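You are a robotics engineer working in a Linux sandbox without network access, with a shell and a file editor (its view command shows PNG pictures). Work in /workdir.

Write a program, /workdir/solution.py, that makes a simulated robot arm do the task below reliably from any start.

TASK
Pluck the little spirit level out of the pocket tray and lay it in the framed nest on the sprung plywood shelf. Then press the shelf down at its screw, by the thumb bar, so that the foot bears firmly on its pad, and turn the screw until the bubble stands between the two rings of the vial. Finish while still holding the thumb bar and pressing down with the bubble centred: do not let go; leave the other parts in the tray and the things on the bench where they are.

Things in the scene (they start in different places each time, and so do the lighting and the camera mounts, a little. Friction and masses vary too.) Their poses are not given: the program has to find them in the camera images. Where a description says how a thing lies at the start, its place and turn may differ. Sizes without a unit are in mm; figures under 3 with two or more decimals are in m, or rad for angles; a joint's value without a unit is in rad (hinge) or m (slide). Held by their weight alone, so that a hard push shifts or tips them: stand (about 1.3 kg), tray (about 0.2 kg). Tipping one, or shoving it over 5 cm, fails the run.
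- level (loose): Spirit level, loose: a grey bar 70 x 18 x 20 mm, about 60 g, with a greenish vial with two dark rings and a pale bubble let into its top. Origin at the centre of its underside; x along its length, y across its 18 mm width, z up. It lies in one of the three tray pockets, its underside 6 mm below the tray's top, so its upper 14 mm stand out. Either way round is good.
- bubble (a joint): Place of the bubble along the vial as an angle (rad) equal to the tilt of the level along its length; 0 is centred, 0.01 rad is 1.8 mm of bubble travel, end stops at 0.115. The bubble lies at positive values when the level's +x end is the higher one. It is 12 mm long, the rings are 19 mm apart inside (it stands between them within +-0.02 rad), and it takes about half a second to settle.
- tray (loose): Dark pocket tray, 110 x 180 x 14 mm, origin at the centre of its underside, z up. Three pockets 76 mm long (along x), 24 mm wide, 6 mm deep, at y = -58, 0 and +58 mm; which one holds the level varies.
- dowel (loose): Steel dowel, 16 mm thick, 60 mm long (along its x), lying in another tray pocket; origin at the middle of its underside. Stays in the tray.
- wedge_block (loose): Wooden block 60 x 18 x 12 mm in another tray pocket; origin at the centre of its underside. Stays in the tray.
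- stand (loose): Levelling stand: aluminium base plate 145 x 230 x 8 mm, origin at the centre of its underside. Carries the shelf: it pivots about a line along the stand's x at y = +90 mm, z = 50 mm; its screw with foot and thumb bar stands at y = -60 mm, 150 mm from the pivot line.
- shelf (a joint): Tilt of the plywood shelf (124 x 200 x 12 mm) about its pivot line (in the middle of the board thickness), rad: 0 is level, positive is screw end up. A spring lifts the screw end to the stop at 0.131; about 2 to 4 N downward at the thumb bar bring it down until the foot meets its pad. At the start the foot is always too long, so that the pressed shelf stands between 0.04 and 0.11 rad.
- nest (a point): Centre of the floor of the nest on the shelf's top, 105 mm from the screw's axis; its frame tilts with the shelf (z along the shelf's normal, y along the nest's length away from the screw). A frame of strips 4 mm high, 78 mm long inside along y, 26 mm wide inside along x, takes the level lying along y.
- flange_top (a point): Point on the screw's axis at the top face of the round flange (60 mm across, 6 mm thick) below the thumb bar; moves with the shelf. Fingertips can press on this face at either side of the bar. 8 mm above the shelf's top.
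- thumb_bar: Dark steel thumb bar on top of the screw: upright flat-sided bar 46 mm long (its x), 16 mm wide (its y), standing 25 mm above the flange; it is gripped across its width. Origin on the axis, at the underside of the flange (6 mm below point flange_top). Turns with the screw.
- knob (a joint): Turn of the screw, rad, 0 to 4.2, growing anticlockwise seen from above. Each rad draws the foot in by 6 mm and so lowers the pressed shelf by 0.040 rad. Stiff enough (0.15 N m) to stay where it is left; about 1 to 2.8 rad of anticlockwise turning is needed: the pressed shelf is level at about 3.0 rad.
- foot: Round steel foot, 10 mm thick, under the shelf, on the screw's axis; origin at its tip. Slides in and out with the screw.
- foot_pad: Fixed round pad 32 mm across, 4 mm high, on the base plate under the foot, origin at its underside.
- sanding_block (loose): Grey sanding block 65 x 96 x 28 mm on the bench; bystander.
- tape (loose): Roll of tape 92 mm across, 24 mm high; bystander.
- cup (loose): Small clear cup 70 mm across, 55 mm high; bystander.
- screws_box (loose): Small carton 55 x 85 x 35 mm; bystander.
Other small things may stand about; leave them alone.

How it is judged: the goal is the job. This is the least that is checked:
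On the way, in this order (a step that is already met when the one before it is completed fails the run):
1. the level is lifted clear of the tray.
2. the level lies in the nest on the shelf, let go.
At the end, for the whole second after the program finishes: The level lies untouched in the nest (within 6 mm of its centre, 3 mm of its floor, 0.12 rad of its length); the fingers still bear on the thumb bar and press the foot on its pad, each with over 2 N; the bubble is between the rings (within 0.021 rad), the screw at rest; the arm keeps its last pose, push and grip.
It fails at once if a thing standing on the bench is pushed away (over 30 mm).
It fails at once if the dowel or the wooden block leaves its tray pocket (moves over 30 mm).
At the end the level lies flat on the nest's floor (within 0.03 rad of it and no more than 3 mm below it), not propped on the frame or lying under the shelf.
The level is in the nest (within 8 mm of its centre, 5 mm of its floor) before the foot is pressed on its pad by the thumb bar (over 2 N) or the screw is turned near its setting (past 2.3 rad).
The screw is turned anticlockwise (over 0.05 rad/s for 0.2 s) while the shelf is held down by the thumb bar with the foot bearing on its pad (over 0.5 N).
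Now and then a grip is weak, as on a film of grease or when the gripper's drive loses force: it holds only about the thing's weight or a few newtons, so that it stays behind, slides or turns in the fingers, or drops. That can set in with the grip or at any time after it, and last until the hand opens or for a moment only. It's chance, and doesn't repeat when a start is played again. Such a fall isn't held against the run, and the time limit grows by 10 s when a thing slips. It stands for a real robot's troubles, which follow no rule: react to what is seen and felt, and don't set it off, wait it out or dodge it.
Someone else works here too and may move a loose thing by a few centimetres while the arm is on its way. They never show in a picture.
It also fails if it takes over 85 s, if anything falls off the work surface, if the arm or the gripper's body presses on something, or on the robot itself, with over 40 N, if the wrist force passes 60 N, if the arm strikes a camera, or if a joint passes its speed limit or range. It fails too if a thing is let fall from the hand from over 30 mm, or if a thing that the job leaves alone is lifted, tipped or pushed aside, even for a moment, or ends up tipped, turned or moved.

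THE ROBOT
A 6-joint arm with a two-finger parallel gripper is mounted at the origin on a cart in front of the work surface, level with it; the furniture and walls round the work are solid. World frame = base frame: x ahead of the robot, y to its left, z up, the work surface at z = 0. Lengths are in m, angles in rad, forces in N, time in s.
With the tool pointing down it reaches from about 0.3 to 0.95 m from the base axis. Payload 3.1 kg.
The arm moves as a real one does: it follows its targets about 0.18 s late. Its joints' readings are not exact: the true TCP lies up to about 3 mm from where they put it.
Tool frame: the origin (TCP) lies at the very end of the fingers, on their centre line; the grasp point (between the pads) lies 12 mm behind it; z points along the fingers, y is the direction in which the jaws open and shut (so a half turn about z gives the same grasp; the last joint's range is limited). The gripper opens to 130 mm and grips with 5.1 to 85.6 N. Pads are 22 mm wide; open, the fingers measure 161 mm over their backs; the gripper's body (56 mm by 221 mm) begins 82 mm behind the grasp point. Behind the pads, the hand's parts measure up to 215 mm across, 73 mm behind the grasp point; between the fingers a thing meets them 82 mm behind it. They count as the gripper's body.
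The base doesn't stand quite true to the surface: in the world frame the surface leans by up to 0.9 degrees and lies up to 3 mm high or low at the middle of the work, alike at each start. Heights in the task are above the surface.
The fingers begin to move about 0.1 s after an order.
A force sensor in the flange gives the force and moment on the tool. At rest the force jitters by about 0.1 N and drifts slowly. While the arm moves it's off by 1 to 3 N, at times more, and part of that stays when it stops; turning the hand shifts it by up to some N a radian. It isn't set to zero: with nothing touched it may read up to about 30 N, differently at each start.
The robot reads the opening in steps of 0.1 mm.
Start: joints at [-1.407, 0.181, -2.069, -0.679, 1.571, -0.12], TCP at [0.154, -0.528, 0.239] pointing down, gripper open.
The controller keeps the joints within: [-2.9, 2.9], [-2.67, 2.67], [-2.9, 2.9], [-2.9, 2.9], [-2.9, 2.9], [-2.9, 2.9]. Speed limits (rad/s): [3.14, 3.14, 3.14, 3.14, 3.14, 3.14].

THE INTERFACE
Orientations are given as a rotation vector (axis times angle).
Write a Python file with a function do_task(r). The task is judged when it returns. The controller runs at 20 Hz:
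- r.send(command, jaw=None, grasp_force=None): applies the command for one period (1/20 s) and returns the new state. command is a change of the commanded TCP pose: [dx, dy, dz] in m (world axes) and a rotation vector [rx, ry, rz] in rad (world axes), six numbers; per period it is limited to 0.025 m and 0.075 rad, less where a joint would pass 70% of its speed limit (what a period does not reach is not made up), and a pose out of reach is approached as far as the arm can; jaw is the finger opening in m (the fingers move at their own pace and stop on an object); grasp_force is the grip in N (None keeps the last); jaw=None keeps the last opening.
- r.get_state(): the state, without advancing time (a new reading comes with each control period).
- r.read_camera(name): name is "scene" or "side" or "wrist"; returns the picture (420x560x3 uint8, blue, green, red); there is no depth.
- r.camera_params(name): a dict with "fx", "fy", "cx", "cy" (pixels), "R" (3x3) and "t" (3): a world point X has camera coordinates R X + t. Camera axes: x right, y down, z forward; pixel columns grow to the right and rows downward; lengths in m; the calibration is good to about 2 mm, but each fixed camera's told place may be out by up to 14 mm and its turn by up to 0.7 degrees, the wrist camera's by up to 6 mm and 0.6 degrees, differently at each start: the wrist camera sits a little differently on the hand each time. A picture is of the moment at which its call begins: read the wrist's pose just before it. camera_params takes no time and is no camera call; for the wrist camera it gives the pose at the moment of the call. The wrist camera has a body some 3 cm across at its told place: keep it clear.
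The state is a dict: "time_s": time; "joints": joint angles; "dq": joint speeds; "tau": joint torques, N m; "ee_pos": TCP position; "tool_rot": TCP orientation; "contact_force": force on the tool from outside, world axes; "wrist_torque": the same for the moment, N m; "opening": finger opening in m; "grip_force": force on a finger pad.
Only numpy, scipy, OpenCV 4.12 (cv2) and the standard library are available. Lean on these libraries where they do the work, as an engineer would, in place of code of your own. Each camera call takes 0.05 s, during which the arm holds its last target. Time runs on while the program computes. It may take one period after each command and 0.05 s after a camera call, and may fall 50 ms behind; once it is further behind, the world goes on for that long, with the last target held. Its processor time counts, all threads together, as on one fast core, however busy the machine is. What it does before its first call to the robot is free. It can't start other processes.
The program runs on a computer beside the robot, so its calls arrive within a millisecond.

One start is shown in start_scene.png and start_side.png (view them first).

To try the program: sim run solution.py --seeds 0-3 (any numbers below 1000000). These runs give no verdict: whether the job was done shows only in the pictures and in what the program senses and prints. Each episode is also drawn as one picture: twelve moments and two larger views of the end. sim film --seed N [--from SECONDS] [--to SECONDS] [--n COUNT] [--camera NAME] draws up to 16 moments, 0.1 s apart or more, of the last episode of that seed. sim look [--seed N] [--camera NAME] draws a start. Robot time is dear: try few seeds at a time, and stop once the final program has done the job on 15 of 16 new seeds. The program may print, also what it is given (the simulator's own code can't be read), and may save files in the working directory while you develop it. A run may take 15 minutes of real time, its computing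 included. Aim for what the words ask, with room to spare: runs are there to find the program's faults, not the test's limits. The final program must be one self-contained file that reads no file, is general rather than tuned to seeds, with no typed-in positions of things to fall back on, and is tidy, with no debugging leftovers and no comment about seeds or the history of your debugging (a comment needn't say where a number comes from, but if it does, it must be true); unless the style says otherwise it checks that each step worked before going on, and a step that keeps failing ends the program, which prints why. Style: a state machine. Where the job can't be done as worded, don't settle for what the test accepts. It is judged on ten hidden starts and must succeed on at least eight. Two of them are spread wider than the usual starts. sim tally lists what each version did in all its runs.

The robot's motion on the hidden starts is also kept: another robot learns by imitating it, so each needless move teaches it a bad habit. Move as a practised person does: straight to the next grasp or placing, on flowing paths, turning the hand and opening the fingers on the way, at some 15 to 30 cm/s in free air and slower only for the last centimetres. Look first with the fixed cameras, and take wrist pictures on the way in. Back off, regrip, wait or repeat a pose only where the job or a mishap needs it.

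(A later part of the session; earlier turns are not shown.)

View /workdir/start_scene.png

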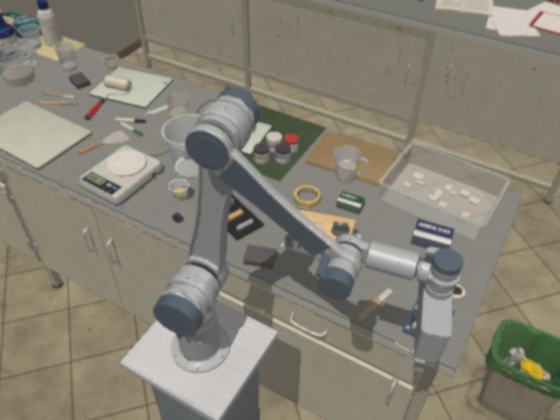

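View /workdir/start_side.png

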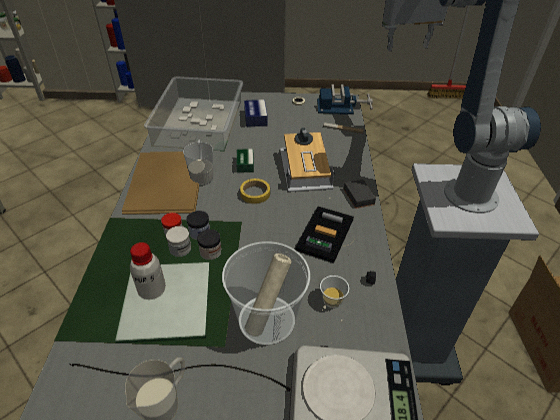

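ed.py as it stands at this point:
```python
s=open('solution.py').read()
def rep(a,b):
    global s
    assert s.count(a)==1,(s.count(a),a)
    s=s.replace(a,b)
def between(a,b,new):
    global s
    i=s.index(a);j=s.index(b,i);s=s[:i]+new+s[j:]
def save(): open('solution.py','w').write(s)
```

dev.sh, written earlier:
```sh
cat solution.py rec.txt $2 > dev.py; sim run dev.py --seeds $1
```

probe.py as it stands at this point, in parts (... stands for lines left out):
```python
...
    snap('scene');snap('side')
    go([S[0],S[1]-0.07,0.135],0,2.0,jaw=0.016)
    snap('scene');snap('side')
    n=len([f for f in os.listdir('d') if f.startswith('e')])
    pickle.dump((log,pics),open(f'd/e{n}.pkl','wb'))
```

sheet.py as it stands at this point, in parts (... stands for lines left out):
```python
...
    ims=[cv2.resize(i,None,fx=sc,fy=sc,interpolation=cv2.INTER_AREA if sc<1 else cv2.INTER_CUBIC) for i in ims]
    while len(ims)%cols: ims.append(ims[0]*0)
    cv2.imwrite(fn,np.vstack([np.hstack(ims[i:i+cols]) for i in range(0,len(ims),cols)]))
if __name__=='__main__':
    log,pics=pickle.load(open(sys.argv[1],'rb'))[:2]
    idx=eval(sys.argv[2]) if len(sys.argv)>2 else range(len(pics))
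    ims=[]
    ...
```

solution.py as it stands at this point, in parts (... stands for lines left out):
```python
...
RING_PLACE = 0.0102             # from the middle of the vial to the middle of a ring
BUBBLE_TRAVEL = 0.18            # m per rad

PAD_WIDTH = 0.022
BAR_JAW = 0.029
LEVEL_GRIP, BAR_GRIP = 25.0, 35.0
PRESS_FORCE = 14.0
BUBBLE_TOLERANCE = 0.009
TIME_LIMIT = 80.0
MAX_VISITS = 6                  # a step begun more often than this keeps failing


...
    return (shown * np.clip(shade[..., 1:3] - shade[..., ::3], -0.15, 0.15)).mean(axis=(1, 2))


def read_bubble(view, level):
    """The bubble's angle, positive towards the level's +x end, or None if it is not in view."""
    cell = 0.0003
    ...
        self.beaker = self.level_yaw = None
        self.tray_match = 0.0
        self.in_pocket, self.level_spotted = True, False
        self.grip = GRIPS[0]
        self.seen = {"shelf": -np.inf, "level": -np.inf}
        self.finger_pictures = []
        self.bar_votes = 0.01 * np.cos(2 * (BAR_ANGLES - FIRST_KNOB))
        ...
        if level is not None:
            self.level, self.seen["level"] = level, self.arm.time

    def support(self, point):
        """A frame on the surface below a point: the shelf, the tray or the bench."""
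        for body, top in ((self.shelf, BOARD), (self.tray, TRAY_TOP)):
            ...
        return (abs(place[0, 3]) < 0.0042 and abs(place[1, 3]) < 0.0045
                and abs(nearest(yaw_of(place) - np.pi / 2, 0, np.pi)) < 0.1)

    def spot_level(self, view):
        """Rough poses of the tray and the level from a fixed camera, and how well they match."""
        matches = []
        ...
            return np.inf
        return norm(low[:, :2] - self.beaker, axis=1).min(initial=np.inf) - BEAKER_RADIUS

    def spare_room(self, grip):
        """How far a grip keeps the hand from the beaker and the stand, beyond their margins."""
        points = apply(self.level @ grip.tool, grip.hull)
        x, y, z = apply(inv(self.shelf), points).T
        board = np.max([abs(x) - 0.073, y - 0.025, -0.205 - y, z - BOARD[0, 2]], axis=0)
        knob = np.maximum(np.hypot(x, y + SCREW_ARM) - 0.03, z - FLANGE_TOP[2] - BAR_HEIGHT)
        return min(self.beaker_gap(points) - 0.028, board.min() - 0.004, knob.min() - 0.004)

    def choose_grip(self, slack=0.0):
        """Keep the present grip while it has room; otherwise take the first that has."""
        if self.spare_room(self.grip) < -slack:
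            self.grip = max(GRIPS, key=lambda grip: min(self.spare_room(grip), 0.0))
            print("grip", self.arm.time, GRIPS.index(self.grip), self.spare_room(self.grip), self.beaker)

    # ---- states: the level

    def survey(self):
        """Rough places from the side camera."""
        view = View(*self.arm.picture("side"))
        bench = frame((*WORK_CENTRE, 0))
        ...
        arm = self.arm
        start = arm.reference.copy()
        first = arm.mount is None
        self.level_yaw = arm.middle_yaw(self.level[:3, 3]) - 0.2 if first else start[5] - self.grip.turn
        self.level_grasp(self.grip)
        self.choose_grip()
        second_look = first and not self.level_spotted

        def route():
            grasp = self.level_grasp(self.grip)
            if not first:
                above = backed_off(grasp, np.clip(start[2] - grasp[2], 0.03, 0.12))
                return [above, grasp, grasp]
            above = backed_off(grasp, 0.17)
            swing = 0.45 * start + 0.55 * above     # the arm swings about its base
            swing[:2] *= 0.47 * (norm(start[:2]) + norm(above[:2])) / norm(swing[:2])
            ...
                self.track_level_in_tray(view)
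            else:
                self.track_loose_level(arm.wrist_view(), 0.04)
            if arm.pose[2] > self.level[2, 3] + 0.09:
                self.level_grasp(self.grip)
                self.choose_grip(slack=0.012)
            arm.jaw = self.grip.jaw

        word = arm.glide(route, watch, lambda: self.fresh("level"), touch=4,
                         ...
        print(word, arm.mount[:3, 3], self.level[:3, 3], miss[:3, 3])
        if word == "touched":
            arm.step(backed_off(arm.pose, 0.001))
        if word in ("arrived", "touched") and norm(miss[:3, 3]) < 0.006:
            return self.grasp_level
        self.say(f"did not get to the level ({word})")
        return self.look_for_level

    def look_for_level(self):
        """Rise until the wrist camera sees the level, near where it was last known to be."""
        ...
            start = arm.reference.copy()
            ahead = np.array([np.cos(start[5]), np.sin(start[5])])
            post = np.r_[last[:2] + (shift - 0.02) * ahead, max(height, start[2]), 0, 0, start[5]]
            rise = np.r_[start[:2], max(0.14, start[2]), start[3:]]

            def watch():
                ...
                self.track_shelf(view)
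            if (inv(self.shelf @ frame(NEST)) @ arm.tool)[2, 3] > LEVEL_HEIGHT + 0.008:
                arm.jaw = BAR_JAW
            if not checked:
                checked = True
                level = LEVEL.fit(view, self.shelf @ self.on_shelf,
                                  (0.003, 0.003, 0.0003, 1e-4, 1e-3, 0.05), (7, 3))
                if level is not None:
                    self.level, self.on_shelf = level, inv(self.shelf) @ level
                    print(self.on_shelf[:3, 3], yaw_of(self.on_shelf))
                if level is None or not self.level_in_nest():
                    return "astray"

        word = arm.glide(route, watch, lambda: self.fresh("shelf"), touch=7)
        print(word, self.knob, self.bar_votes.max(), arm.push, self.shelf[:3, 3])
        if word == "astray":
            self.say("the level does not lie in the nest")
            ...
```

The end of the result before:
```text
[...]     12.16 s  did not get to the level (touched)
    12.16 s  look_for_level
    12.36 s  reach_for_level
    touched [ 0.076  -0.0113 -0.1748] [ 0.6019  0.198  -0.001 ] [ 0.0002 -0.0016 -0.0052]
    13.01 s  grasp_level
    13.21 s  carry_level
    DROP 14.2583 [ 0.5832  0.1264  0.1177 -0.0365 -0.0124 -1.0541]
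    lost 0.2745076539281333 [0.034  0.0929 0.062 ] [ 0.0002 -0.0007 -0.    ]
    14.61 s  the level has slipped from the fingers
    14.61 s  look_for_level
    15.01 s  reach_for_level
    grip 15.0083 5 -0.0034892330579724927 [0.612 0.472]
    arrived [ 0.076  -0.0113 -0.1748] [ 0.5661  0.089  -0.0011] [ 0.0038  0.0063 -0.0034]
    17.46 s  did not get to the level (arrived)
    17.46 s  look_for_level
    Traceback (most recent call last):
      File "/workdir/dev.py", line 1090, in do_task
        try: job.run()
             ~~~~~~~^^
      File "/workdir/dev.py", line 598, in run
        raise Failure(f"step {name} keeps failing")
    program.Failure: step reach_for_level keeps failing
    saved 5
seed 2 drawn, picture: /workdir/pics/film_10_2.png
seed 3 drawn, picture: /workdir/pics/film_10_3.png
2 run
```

```bash
cd /workdir; ls -la d/e*; python3 sheet.py d/e5.pkl "range(40,82)" 7 0.5
```

View /workdir/d/s.png

View /workdir/pics/film_10_2.png

```text
-rw-r--r-- 1 agent agent 34063400 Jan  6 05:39 d/e0.pkl
-rw-r--r-- 1 agent agent 45366076 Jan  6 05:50 d/e1.pkl
-rw-r--r-- 1 agent agent 54577417 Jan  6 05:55 d/e2.pkl
-rw-r--r-- 1 agent agent 44659078 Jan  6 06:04 d/e3.pkl
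-rw-r--r-- 1 agent agent 52447046 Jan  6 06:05 d/e4.pkl
-rw-r--r-- 1 agent agent 58086188 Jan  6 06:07 d/e5.pkl
-rw-r--r-- 1 agent agent 67108864 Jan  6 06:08 d/e6.pkl
82
```

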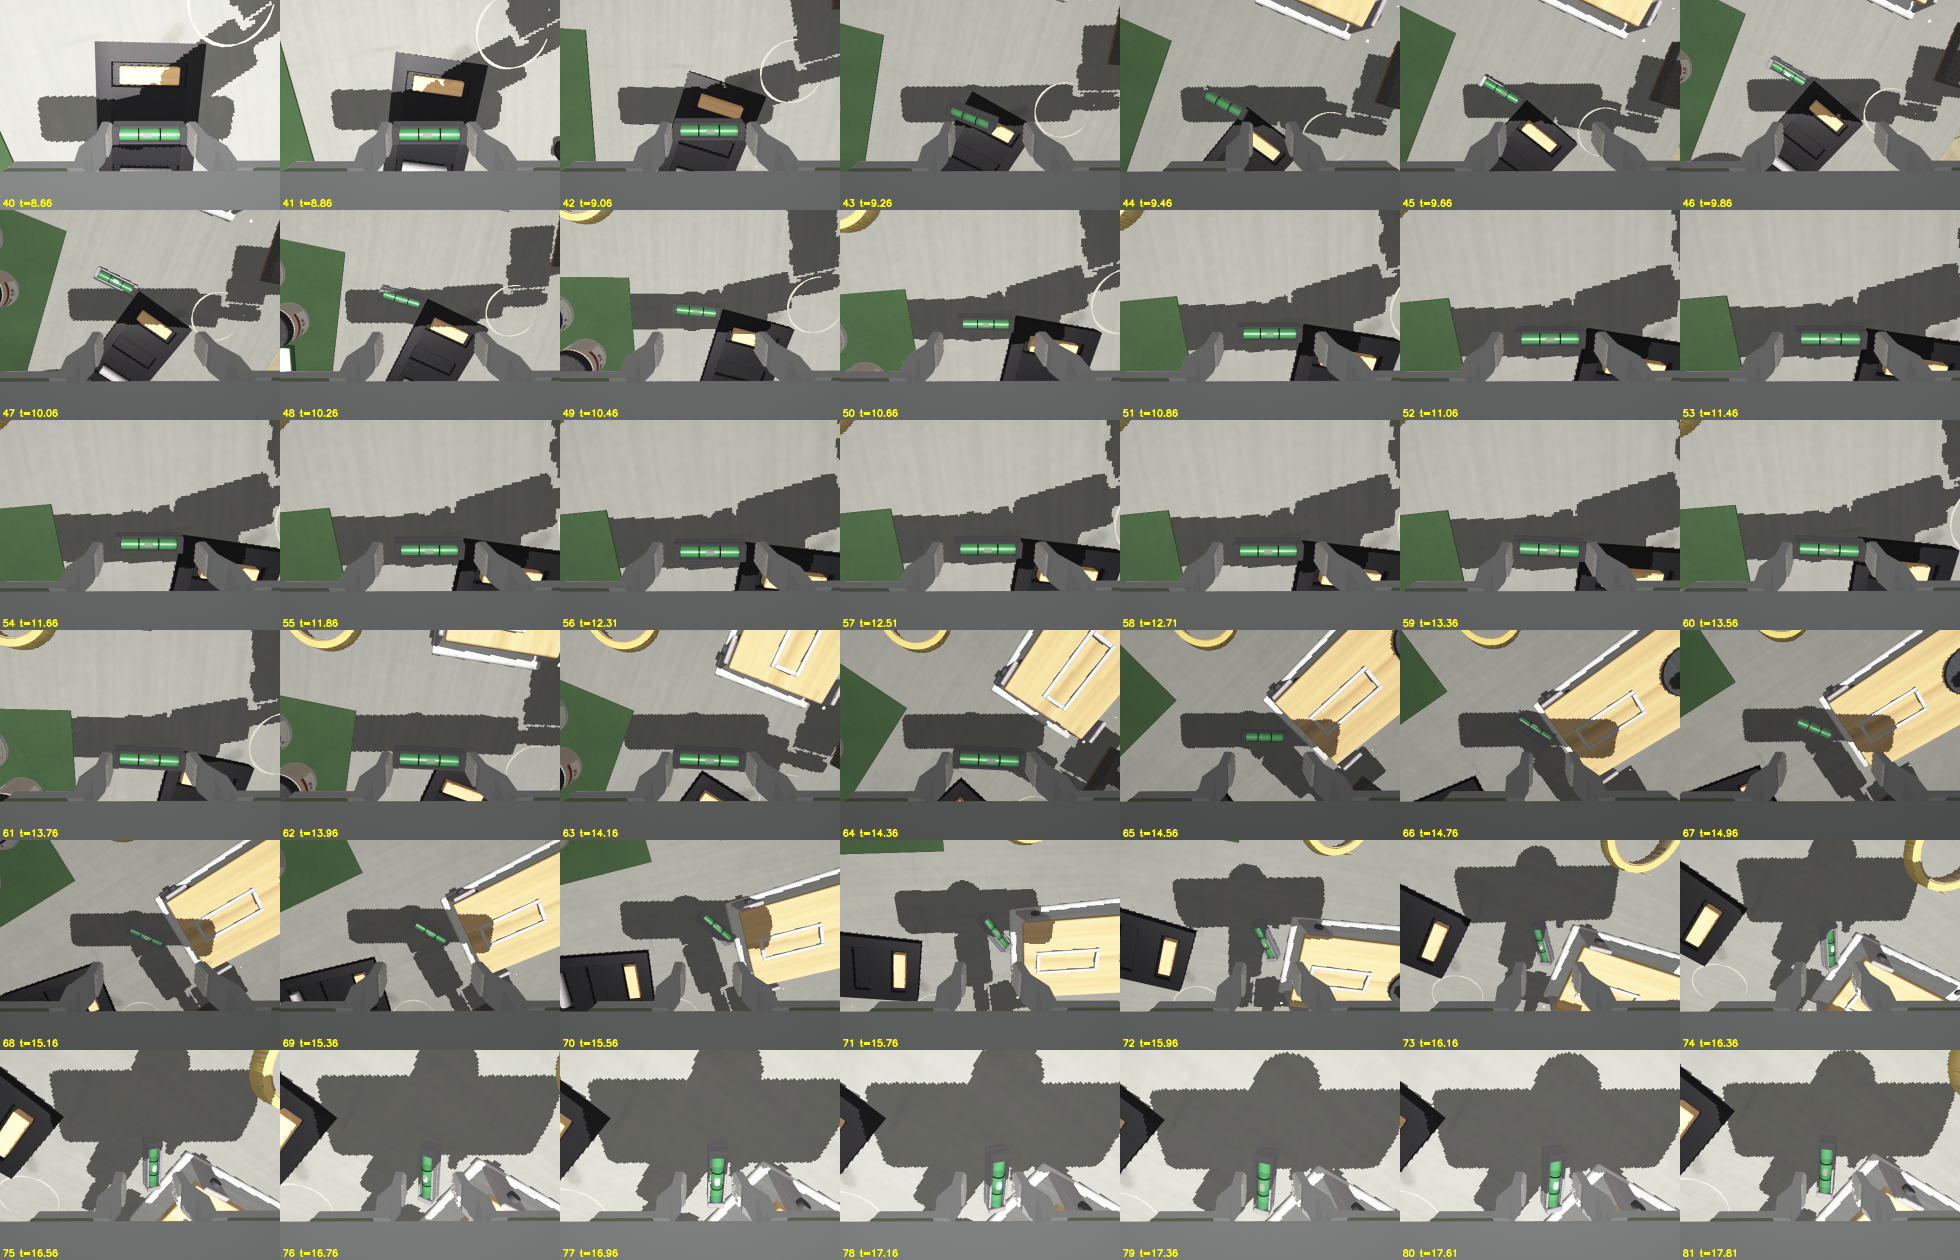

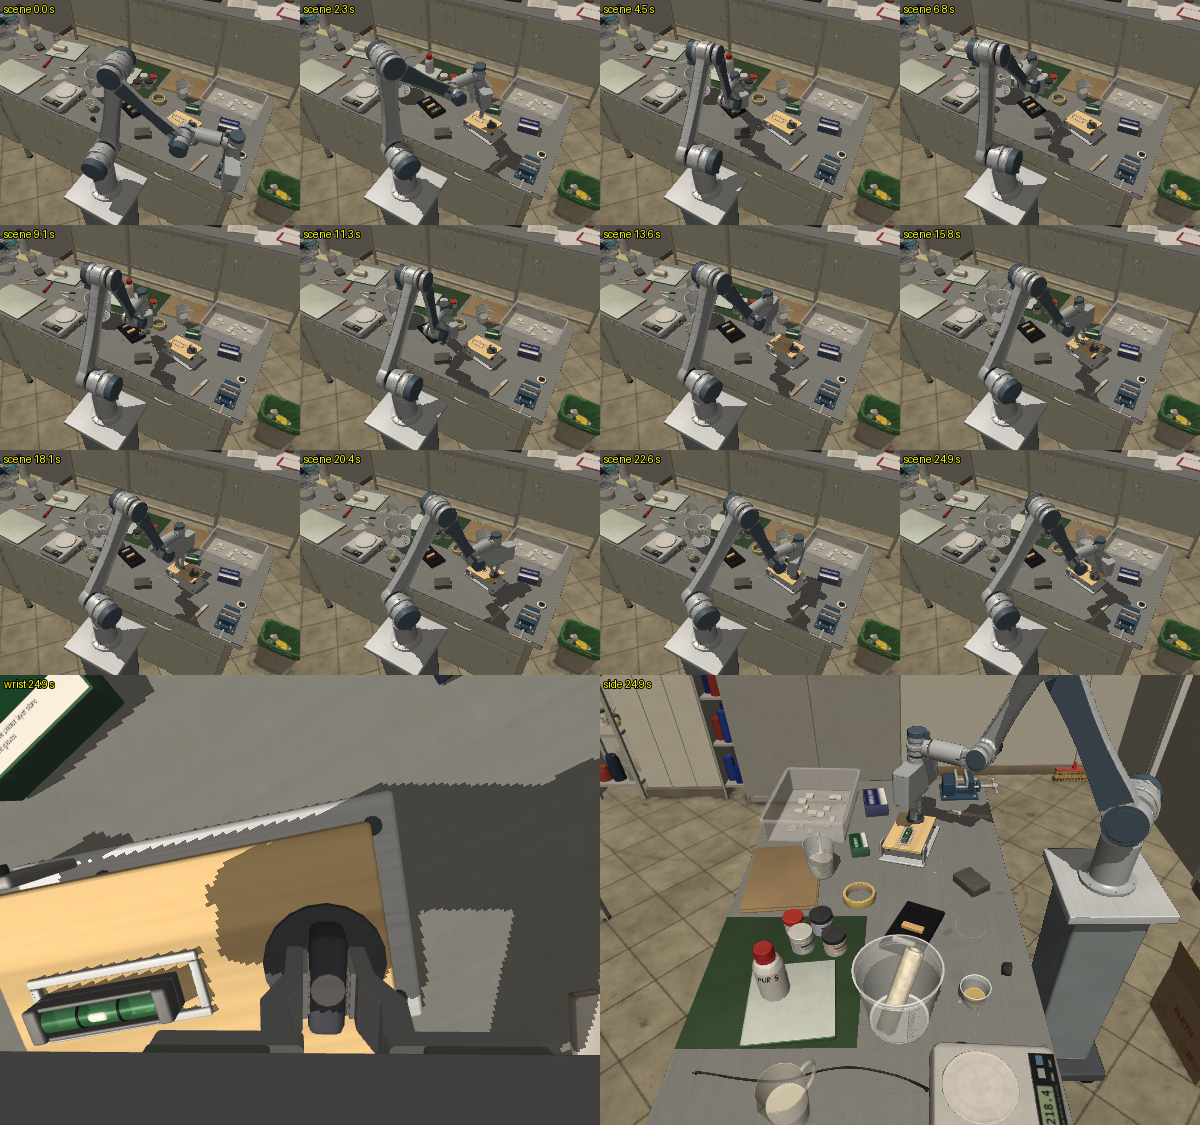

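```bash
cd /workdir; rm d/e6.pkl; python3 - <<'E'
from ed import *
between("    def support(self","    def spot_level",'''    def at_rest(self, level):
        """A roughly measured level, set down on what lies below it: shelf, tray or bench."""
        on_shelf, on_tray = inv(self.shelf) @ level, inv(self.tray) @ level
        if covers(BOARD, on_shelf):
            off = abs(on_shelf[:2, 3] - NEST[:2])
            on_frame = (off < (0.03, 0.08)).all() and not lies_in_nest(on_shelf)
            body, local, height = self.shelf, on_shelf, NEST[2] + 0.002 * on_frame
        elif covers(TRAY_TOP, on_tray):
            in_pocket = (abs(on_tray[0, 3]) < 0.005 and abs(nearest(on_tray[1, 3], 0, POCKET_PITCH)) < 0.005
                         and abs(nearest(yaw_of(on_tray), 0, np.pi)) < 0.12)
            body, local, height = self.tray, on_tray, TRAY_HEIGHT - POCKET_DEPTH * in_pocket
        else:
            body, local, height = self.tray, on_tray, 0.0
        if local[2, 3] > height + 0.011:        # it lies on top of something else
            height = local[2, 3]
        return body @ frame((*local[:2, 3], height), (0, 0, yaw_of(local)))

    def track_loose_level(self, view, radius):
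        """Find the level, vial up, wherever it has come to lie."""
        last = self.level[:3, 3]
        planes = [self.level] if self.fresh("level") else [
            body @ frame((*apply(inv(body), last)[:2], 0.005)) for body in (self.tray, self.shelf)]
        matches = [LEVEL.search(view, plane, radius, np.arange(-1.5, 1.6, 0.12)) for plane in planes]
        for _, level in sorted(matches, key=lambda match: -match[0]):
            for height_sigma, reaches in ((0.02, (6, 4, 2)), (0.0003, (5, 3)), (0.0003, (3,))):
                level = LEVEL.fit(view, level if height_sigma > 0.01 else self.at_rest(level),
                                  (0.01, 0.01, height_sigma, 1e-4, 0.003, 0.1), reaches, shown=0.7)
                if level is None:
                    break
            else:
                self.level, self.seen["level"] = level, self.arm.time
                return True
        return False

''')
rep("def read_bubble(",'''def covers(top, pose):
    """Whether a pose lies over a rectangle."""
    return (top[0, :2] < pose[:2, 3]).all() and (pose[:2, 3] < top[2, :2]).all()


def lies_in_nest(on_shelf):
    """Whether a level, by its pose in the shelf's frame, is clear of the nest's strips."""
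    x, y = on_shelf[:2, 3] - NEST[:2]
    askew = abs(nearest(yaw_of(on_shelf) - np.pi / 2, 0, np.pi))
    return abs(x) + askew * LEVEL_LENGTH / 2 < 0.0043 and -0.0035 < y < 0.0046


def read_bubble(''')
between("            if not checked:\n                checked = True","        word = arm.glide(route, watch, lambda: self.fresh(\"shelf\"), touch=7)",'''            if not checked:
                checked = True
                guess = frame((*self.on_shelf[:2, 3], NEST[2]), (0, 0, yaw_of(self.on_shelf)))
                level = LEVEL.fit(view, self.shelf @ guess, (0.003, 0.003, 2e-4, 1e-4, 1e-3, 0.05),
                                  (7, 3), fitting=0.55)
                if level is not None:
                    self.level, self.on_shelf = level, inv(self.shelf) @ level
                    print(self.on_shelf[:3, 3], yaw_of(self.on_shelf))
                if level is None or not lies_in_nest(self.on_shelf):
                    return "astray"

''')
between("    def spare_room","    # ---- states: the level",'''    def spare_room(self, grip):
        """How far a grip keeps the hand from the beaker, stand and tray, beyond their margins."""
        points = apply(self.level @ grip.tool, grip.hull)
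        x, y, z = apply(inv(self.shelf), points).T
        board = np.max([abs(x) - 0.073, y - 0.025, -0.205 - y, z - BOARD[0, 2]], axis=0)
        knob = np.maximum(np.hypot(x, y + SCREW_ARM) - 0.03, z - FLANGE_TOP[2] - BAR_HEIGHT)
        tray = (abs(apply(inv(self.tray), points)) - TRAY_TOP[2]).max(axis=1)
        return min(self.beaker_gap(points) - 0.028, board.min() - 0.003, knob.min() - 0.003,
                   tray.min() - 0.001)

    def choose_grip(self):
        """Take the first grip that has room and has not been blocked, or else the best."""
        self.level_grasp(GRIPS[0])
        self.grip = max(GRIPS, key=lambda grip: min(self.spare_room(grip), 0.0)
                        - 0.01 * self.blocked_grips[grip])
        print("grip", self.arm.time, GRIPS.index(self.grip), self.spare_room(self.grip), self.beaker)

''')
rep("        self.grip = GRIPS[0]\n","        self.grip, self.blocked_grips = GRIPS[0], Counter()\n")
rep("        self.level_yaw = arm.middle_yaw(self.level[:3, 3]) - 0.2 if first else start[5] - self.grip.turn\n        self.level_grasp(self.grip)\n        self.choose_grip()\n",
"""        self.level_yaw = arm.middle_yaw(self.level[:3, 3]) - 0.2
        self.choose_grip()
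        if not first:
            self.level_yaw = start[5] - self.grip.turn
""")
rep('''                above = backed_off(grasp, np.clip(start[2] - grasp[2], 0.03, 0.12))
                return [above, grasp, grasp]
''','''                travel = norm(grasp[:2] - start[:2]) + 0.04 * norm(grasp[3:] - start[3:])
                height = max(start[2], grasp[2] + 0.05, min(grasp[2] + 3 * travel, SAFE_HEIGHT))
                return [np.r_[start[:2], height, start[3:]], backed_off(grasp, height - grasp[2]),
                        grasp, grasp]
''')
rep('''            if arm.pose[2] > self.level[2, 3] + 0.09:
                self.level_grasp(self.grip)
                self.choose_grip(slack=0.012)
''','''            self.level_grasp(self.grip)
            if arm.pose[2] > self.level[2, 3] + 0.09 and self.spare_room(self.grip) < (
                    -0.012 if self.in_pocket else -0.002):
                self.choose_grip()
''')
rep('''        self.say(f"did not get to the level ({word})")
''','''        self.say(f"did not get to the level ({word})")
        self.blocked_grips[self.grip] += word in ("touched", "blocked")
''')
rep("if word in (\"arrived\", \"touched\") and norm(miss[:3, 3]) < 0.006:","if word in (\"arrived\", \"touched\") and norm(miss[:2, 3]) < 0.007 and miss[2, 3] > -0.004:")
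rep("max(0.14, start[2])","max(SAFE_HEIGHT, start[2])")
rep("PAD_WIDTH = 0.022\n","SAFE_HEIGHT = 0.14              # fingertips this high pass over the stand and its thumb bar\nPAD_WIDTH = 0.022\n")
rep("MAX_VISITS = 6 ","MAX_VISITS = 8 ")
save()
E
python3 - <<'E'
s=open('/workdir/rec.txt').read()
s=s.replace("pickle.dump((q.log,q.pics,","pickle.dump((q.log,[(*p[:3],cv2.imencode('.jpg',p[3],[1,98,cv2.IMWRITE_JPEG_SAMPLING_FACTOR,cv2.IMWRITE_JPEG_SAMPLING_FACTOR_444])[1]) for p in q.pics],")
s=s.replace("n=len([f for f in os.listdir('d') if f.startswith('e')])","n=int(job.arm.state['contact_force'][0]*1e6)%900+100")
open('/workdir/rec.txt','w').write(s)
s=open('/workdir/sheet.py').read()
s=s.replace("if __name__","def load(n):\n    log,pics,info=pickle.load(open(f'd/e{n}.pkl','rb'))\n    return log,[(*p[:3],p[3] if p[3].ndim==3 else cv2.imdecode(p[3],1)) for p in pics],info\nif __name__").replace("log,pics=pickle.load(open(sys.argv[1],'rb'))[:2]","log,pics,_=load(sys.argv[1])")
open('/workdir/sheet.py','w').write(s)
E
bash dev.sh 5-10 | grep -v "k=2\.[5-8]"
```

```text
seed 5: ran (16.1 s, 0.05 s of it while the program computed)
  peaks (forces smoothed over 0.04 s; joint_speed as a share of its limit): {'wrist_N': 15.85, 'joint_speed': 0.37}
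  printed:
     0.00 s  survey
    spot 1.0405763983726501 True [0.42 0.18 0.  ] [0.4212 0.1757 0.008 ] -0.20000000000000107
     0.00 s  reach_for_level
    grip 0.0 0 0.002499999999999998 [0.608 0.474]
    arrived [ 0.0721 -0.0131 -0.18  ] [0.4194 0.1718 0.0067] [-0.0012  0.0002 -0.0003]
     4.35 s  grasp_level
     4.60 s  carry_level
    arrived 0.17211999265918146 [0.0012 0.     0.0006] [ 0.0001  0.     -0.    ]
     7.45 s  release_level
     7.65 s  reach_for_bar
    [ 0.0014 -0.0453  0.006 ] -1.580706932451298
    arrived 0.7504915783575616 1.0895320439950475 1.8361663722710917 [ 0.5674 -0.0294  0.0459]
     9.55 s  grasp_bar
     9.75 s  press_shelf
    0.08998033686569754 0.0901668156145494 [-1.0494  1.7104 12.9397]
    10.95 s  turn_screw
    13.90 k=2.91 0.0068 [-9.2  0.2 14.7] -0.07666666666666666
    14.10 k=2.93 0.0046 [-9.5  0.1 14.3] 0.0024999999999999996
    14.30 k=2.94 0.0035 [-8.6 -0.6 14. ] -0.0008333333333333332
    14.50 k=2.94 0.0030 [-8.8 -0.7 14. ] -0.0008333333333333332
    14.70 k=2.94 0.0030 [-8.8 -0.7 13.7] -0.0016666666666666663
    14.70 s  done: bubble seen at -0.002 rad, pressing with 14 N
    saved 347
seed 6: ran (15.9 s)
  peaks (forces smoothed over 0.04 s; joint_speed as a share of its limit): {'wrist_N': 18.96, 'joint_speed': 0.33}
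  printed:
     0.00 s  survey
    spot 1.0089236199855804 True [0.49  0.195 0.   ] [0.4634 0.1412 0.008 ] -0.46000000000000085
     0.00 s  reach_for_level
    grip 0.0 0 0.002499999999999998 [0.612 0.482]
    arrived [ 0.0763 -0.0125 -0.1736] [0.4618 0.13   0.0068] [-0.0009  0.0006  0.0006]
     4.30 s  grasp_level
     4.55 s  carry_level
    arrived 0.20557579719149952 [-0.0002  0.      0.0009] [ 0.0001  0.     -0.    ]
     7.00 s  release_level
     7.20 s  reach_for_bar
    [ 0.0004 -0.045   0.006 ] -1.5868840852263566
    arrived 0.5235987755982988 1.647559028720444 1.4245786396815776 [ 0.4331 -0.086   0.0461]
     9.30 s  grasp_bar
     9.50 s  press_shelf
    0.09905604897606805 0.09525383305005786 [-2.9209  3.9701 13.9772]
    10.70 s  turn_screw
    13.95 k=2.90 0.0026 [-9.7  8.4 12.7] 0.0025000000000000005
    14.15 k=2.92 0.0011 [-9.4  8.4 13. ] 0.0008333333333333335
    14.35 k=2.92 0.0005 [-9.1  8.3 12.8] 0.0
    14.55 k=2.92 0.0003 [-9.4  8.3 12.7] -0.0008333333333333333
    14.55 s  done: bubble seen at -0.001 rad, pressing with 13 N
    saved 467
seed 7: ran (18.0 s, 0.05 s of it while the program computed)
  peaks (forces smoothed over 0.04 s; joint_speed as a share of its limit): {'wrist_N': 18.43, 'joint_speed': 0.29}
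  printed:
     0.00 s  survey
    spot 0.7625387609004974 True [0.505 0.34  0.   ] [0.5077 0.3391 0.008 ] 0.4499999999999984
     0.00 s  reach_for_level
    grip 0.0 1 0.0019089595866773187 [0.612 0.48 ]
    arrived [ 0.0759 -0.0093 -0.1764] [0.5052 0.332  0.0082] [-0.0001  0.0003 -0.0003]
     5.10 s  grasp_level
     5.35 s  carry_level
    arrived 0.35580560766087876 [0.0005 0.0008 0.0002] [0.0001 0.0001 0.    ]
     9.00 s  release_level
     9.20 s  reach_for_bar
    [ 0.0007 -0.0449  0.0059] -1.568623690030804
    arrived 0.5759586531581288 0.9849832416704334 1.7487152804328745 [ 0.6131 -0.1209  0.0457]
    11.30 s  grasp_bar
    11.50 s  press_shelf
    0.09696165387367485 0.09172668520401392 [-3.7171  2.9764 11.6244]
    12.70 s  turn_screw
    16.00 k=2.92 -0.0012 [-6.3  9.3 14.4] 0.0008333333333333332
    16.20 k=2.93 -0.0023 [-6.2  9.  13.8] -0.0016666666666666663
    16.40 k=2.93 -0.0028 [-6.3  8.7 13.9] -0.001666666666666667
    16.60 k=2.93 -0.0029 [-6.1  9.  13.7] -0.003333333333333333
    16.60 s  done: bubble seen at -0.003 rad, pressing with 14 N
    saved 942
seed 8: ran (18.21 s, 0.06 s of it while the program computed)
  peaks (forces smoothed over 0.04 s; joint_speed as a share of its limit): {'wrist_N': 19.54, 'joint_speed': 0.47}; upsets: ['stand was moved 16 mm at 6.9 s']
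  printed:
     0.00 s  survey
    spot 0.4911319464445114 True [0.54 0.25 0.  ] [0.5447 0.2531 0.008 ] -0.20000000000000107
     0.00 s  reach_for_level
    grip 0.0 2 0.0024999999999999944 [0.604 0.454]
    arrived [ 0.0777 -0.0097 -0.1762] [0.5499 0.2749 0.0074] [-0.0008  0.     -0.0006]
     4.75 s  grasp_level
     5.00 s  carry_level
    arrived 0.2903551774878335 [-0.0001  0.0006  0.0002] [ 0.0002 -0.      0.    ]
     8.10 s  release_level
     8.30 s  reach_for_bar
    [ 0.0001 -0.0438  0.0059] 1.5731788651674727
    arrived 0.5759586531581288 1.9669188405579365 1.3547744661142398 [ 0.4929 -0.0546  0.0467]
    11.65 s  grasp_bar
    11.85 s  press_shelf
    0.09696165387367485 0.09582958687188908 [-2.3997  2.2924 13.7745]
    12.90 s  turn_screw
    16.20 k=2.92 0.0041 [ 5.4 -3.8 14.3] 0.0008333333333333332
    16.40 k=2.93 0.0029 [ 5.5 -3.8 14.6] -0.0008333333333333332
    16.60 k=2.93 0.0025 [ 5.8 -3.4 14.5] -0.0008333333333333332
    16.80 k=2.93 0.0023 [ 5.9 -3.4 14.6] -0.0008333333333333332
    16.80 s  done: bubble seen at -0.001 rad, pressing with 15 N
    saved 748
seed 9: ran (16.15 s)
  peaks (forces smoothed over 0.04 s; joint_speed as a share of its limit): {'wrist_N': 14.17, 'joint_speed': 0.29}; upsets: ['stand was moved 22 mm at 7.0 s']
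  printed:
     0.00 s  survey
    spot 0.9203422665596008 True [0.61  0.185 0.   ] [0.5856 0.2354 0.008 ] 0.4499999999999984
     0.00 s  reach_for_level
    grip 0.0 0 0.002499999999999998 [0.612 0.496]
    arrived [ 0.077  -0.0132 -0.1759] [0.5812 0.2042 0.0069] [ 0.0002  0.0008 -0.0002]
     4.90 s  grasp_level
     5.15 s  carry_level
    arrived 0.08370198295734353 [0.0008 0.0004 0.001 ] [-0.0001 -0.     -0.    ]
     8.20 s  release_level
     8.40 s  reach_for_bar
    [ 0.0012 -0.0448  0.006 ] -1.5771241255222728
    arrived 1.4660765716752369 0.8818633699640637 2.489901834682038 [ 0.5835 -0.1371  0.0444]
    10.25 s  grasp_bar
    10.45 s  press_shelf
    0.06135693713299053 0.06665311897824883 [-4.2223  1.8653 10.3199]
    11.80 s  turn_screw
    14.00 k=2.92 0.0099 [-5.4  6.3 13.3] 0.0025
    14.20 k=2.94 0.0080 [-5.4  6.3 12.9] 0.0
    14.40 k=2.95 0.0069 [-5.1  6.1 13. ] -0.0008333333333333335
    14.60 k=2.95 0.0067 [-5.5  6.3 13.3] -0.0025000000000000005
    14.80 k=2.95 0.0066 [-5.6  6.3 13.4] -0.0025000000000000005
    14.80 s  done: bubble seen at -0.003 rad, pressing with 13 N
    saved 464
seed 10: ran (15.6 s)
  peaks (forces smoothed over 0.04 s; joint_speed as a share of its limit): {'wrist_N': 13.8, 'joint_speed': 0.32}
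  printed:
     0.00 s  survey
    spot 0.7223724722862244 True [0.485 0.14  0.   ] [0.4831 0.1379 0.008 ] 0.05999999999999873
     0.00 s  reach_for_level
    grip 0.0 0 0.002499999999999998 [0.61  0.492]
    arrived [ 0.08   -0.0063 -0.1812] [0.4808 0.1131 0.0068] [-0.0011 -0.0004 -0.0008]
     4.30 s  grasp_level
     4.55 s  carry_level
    arrived 0.6232385715772788 [0.0011 0.0007 0.0007] [ 0.     -0.0001  0.    ]
     7.50 s  release_level
     7.70 s  reach_for_bar
    [ 0.001  -0.0448  0.0059] -1.582583274016925
    arrived 1.5707963267948966 1.8092284209386575 1.4790453127534797 [ 0.5721 -0.0748  0.0471]
     9.35 s  grasp_bar
     9.55 s  press_shelf
    0.05716814692820414 0.048455469729085876 [-2.7787  4.718  11.1001]
    11.40 s  turn_screw
    13.45 k=2.91 -0.0043 [-3.5  1.6 12.5] -0.014166666666666668
    13.65 k=2.94 -0.0065 [-3.7  1.5 12.8] 0.0008333333333333332
    13.85 k=2.94 -0.0076 [-2.7  1.  12.9] -0.0008333333333333332
    14.05 k=2.95 -0.0080 [-2.7  1.3 13. ] -0.0025000000000000005
    14.25 k=2.95 -0.0082 [-2.6  1.3 13.4] -0.0025000000000000005
    14.25 s  done: bubble seen at -0.003 rad, pressing with 13 N
    saved 362
seed 5 drawn, picture: /workdir/pics/film_16_5.png
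seed 6 drawn, picture: /workdir/pics/film_16_6.png
seed 7 drawn, picture: /workdir/pics/film_16_7.png
seed 8 drawn, picture: /workdir/pics/film_16_8.png
seed 9 drawn, picture: /workdir/pics/film_16_9.png
seed 10 drawn, picture: /workdir/pics/film_16_10.png
6 run
```

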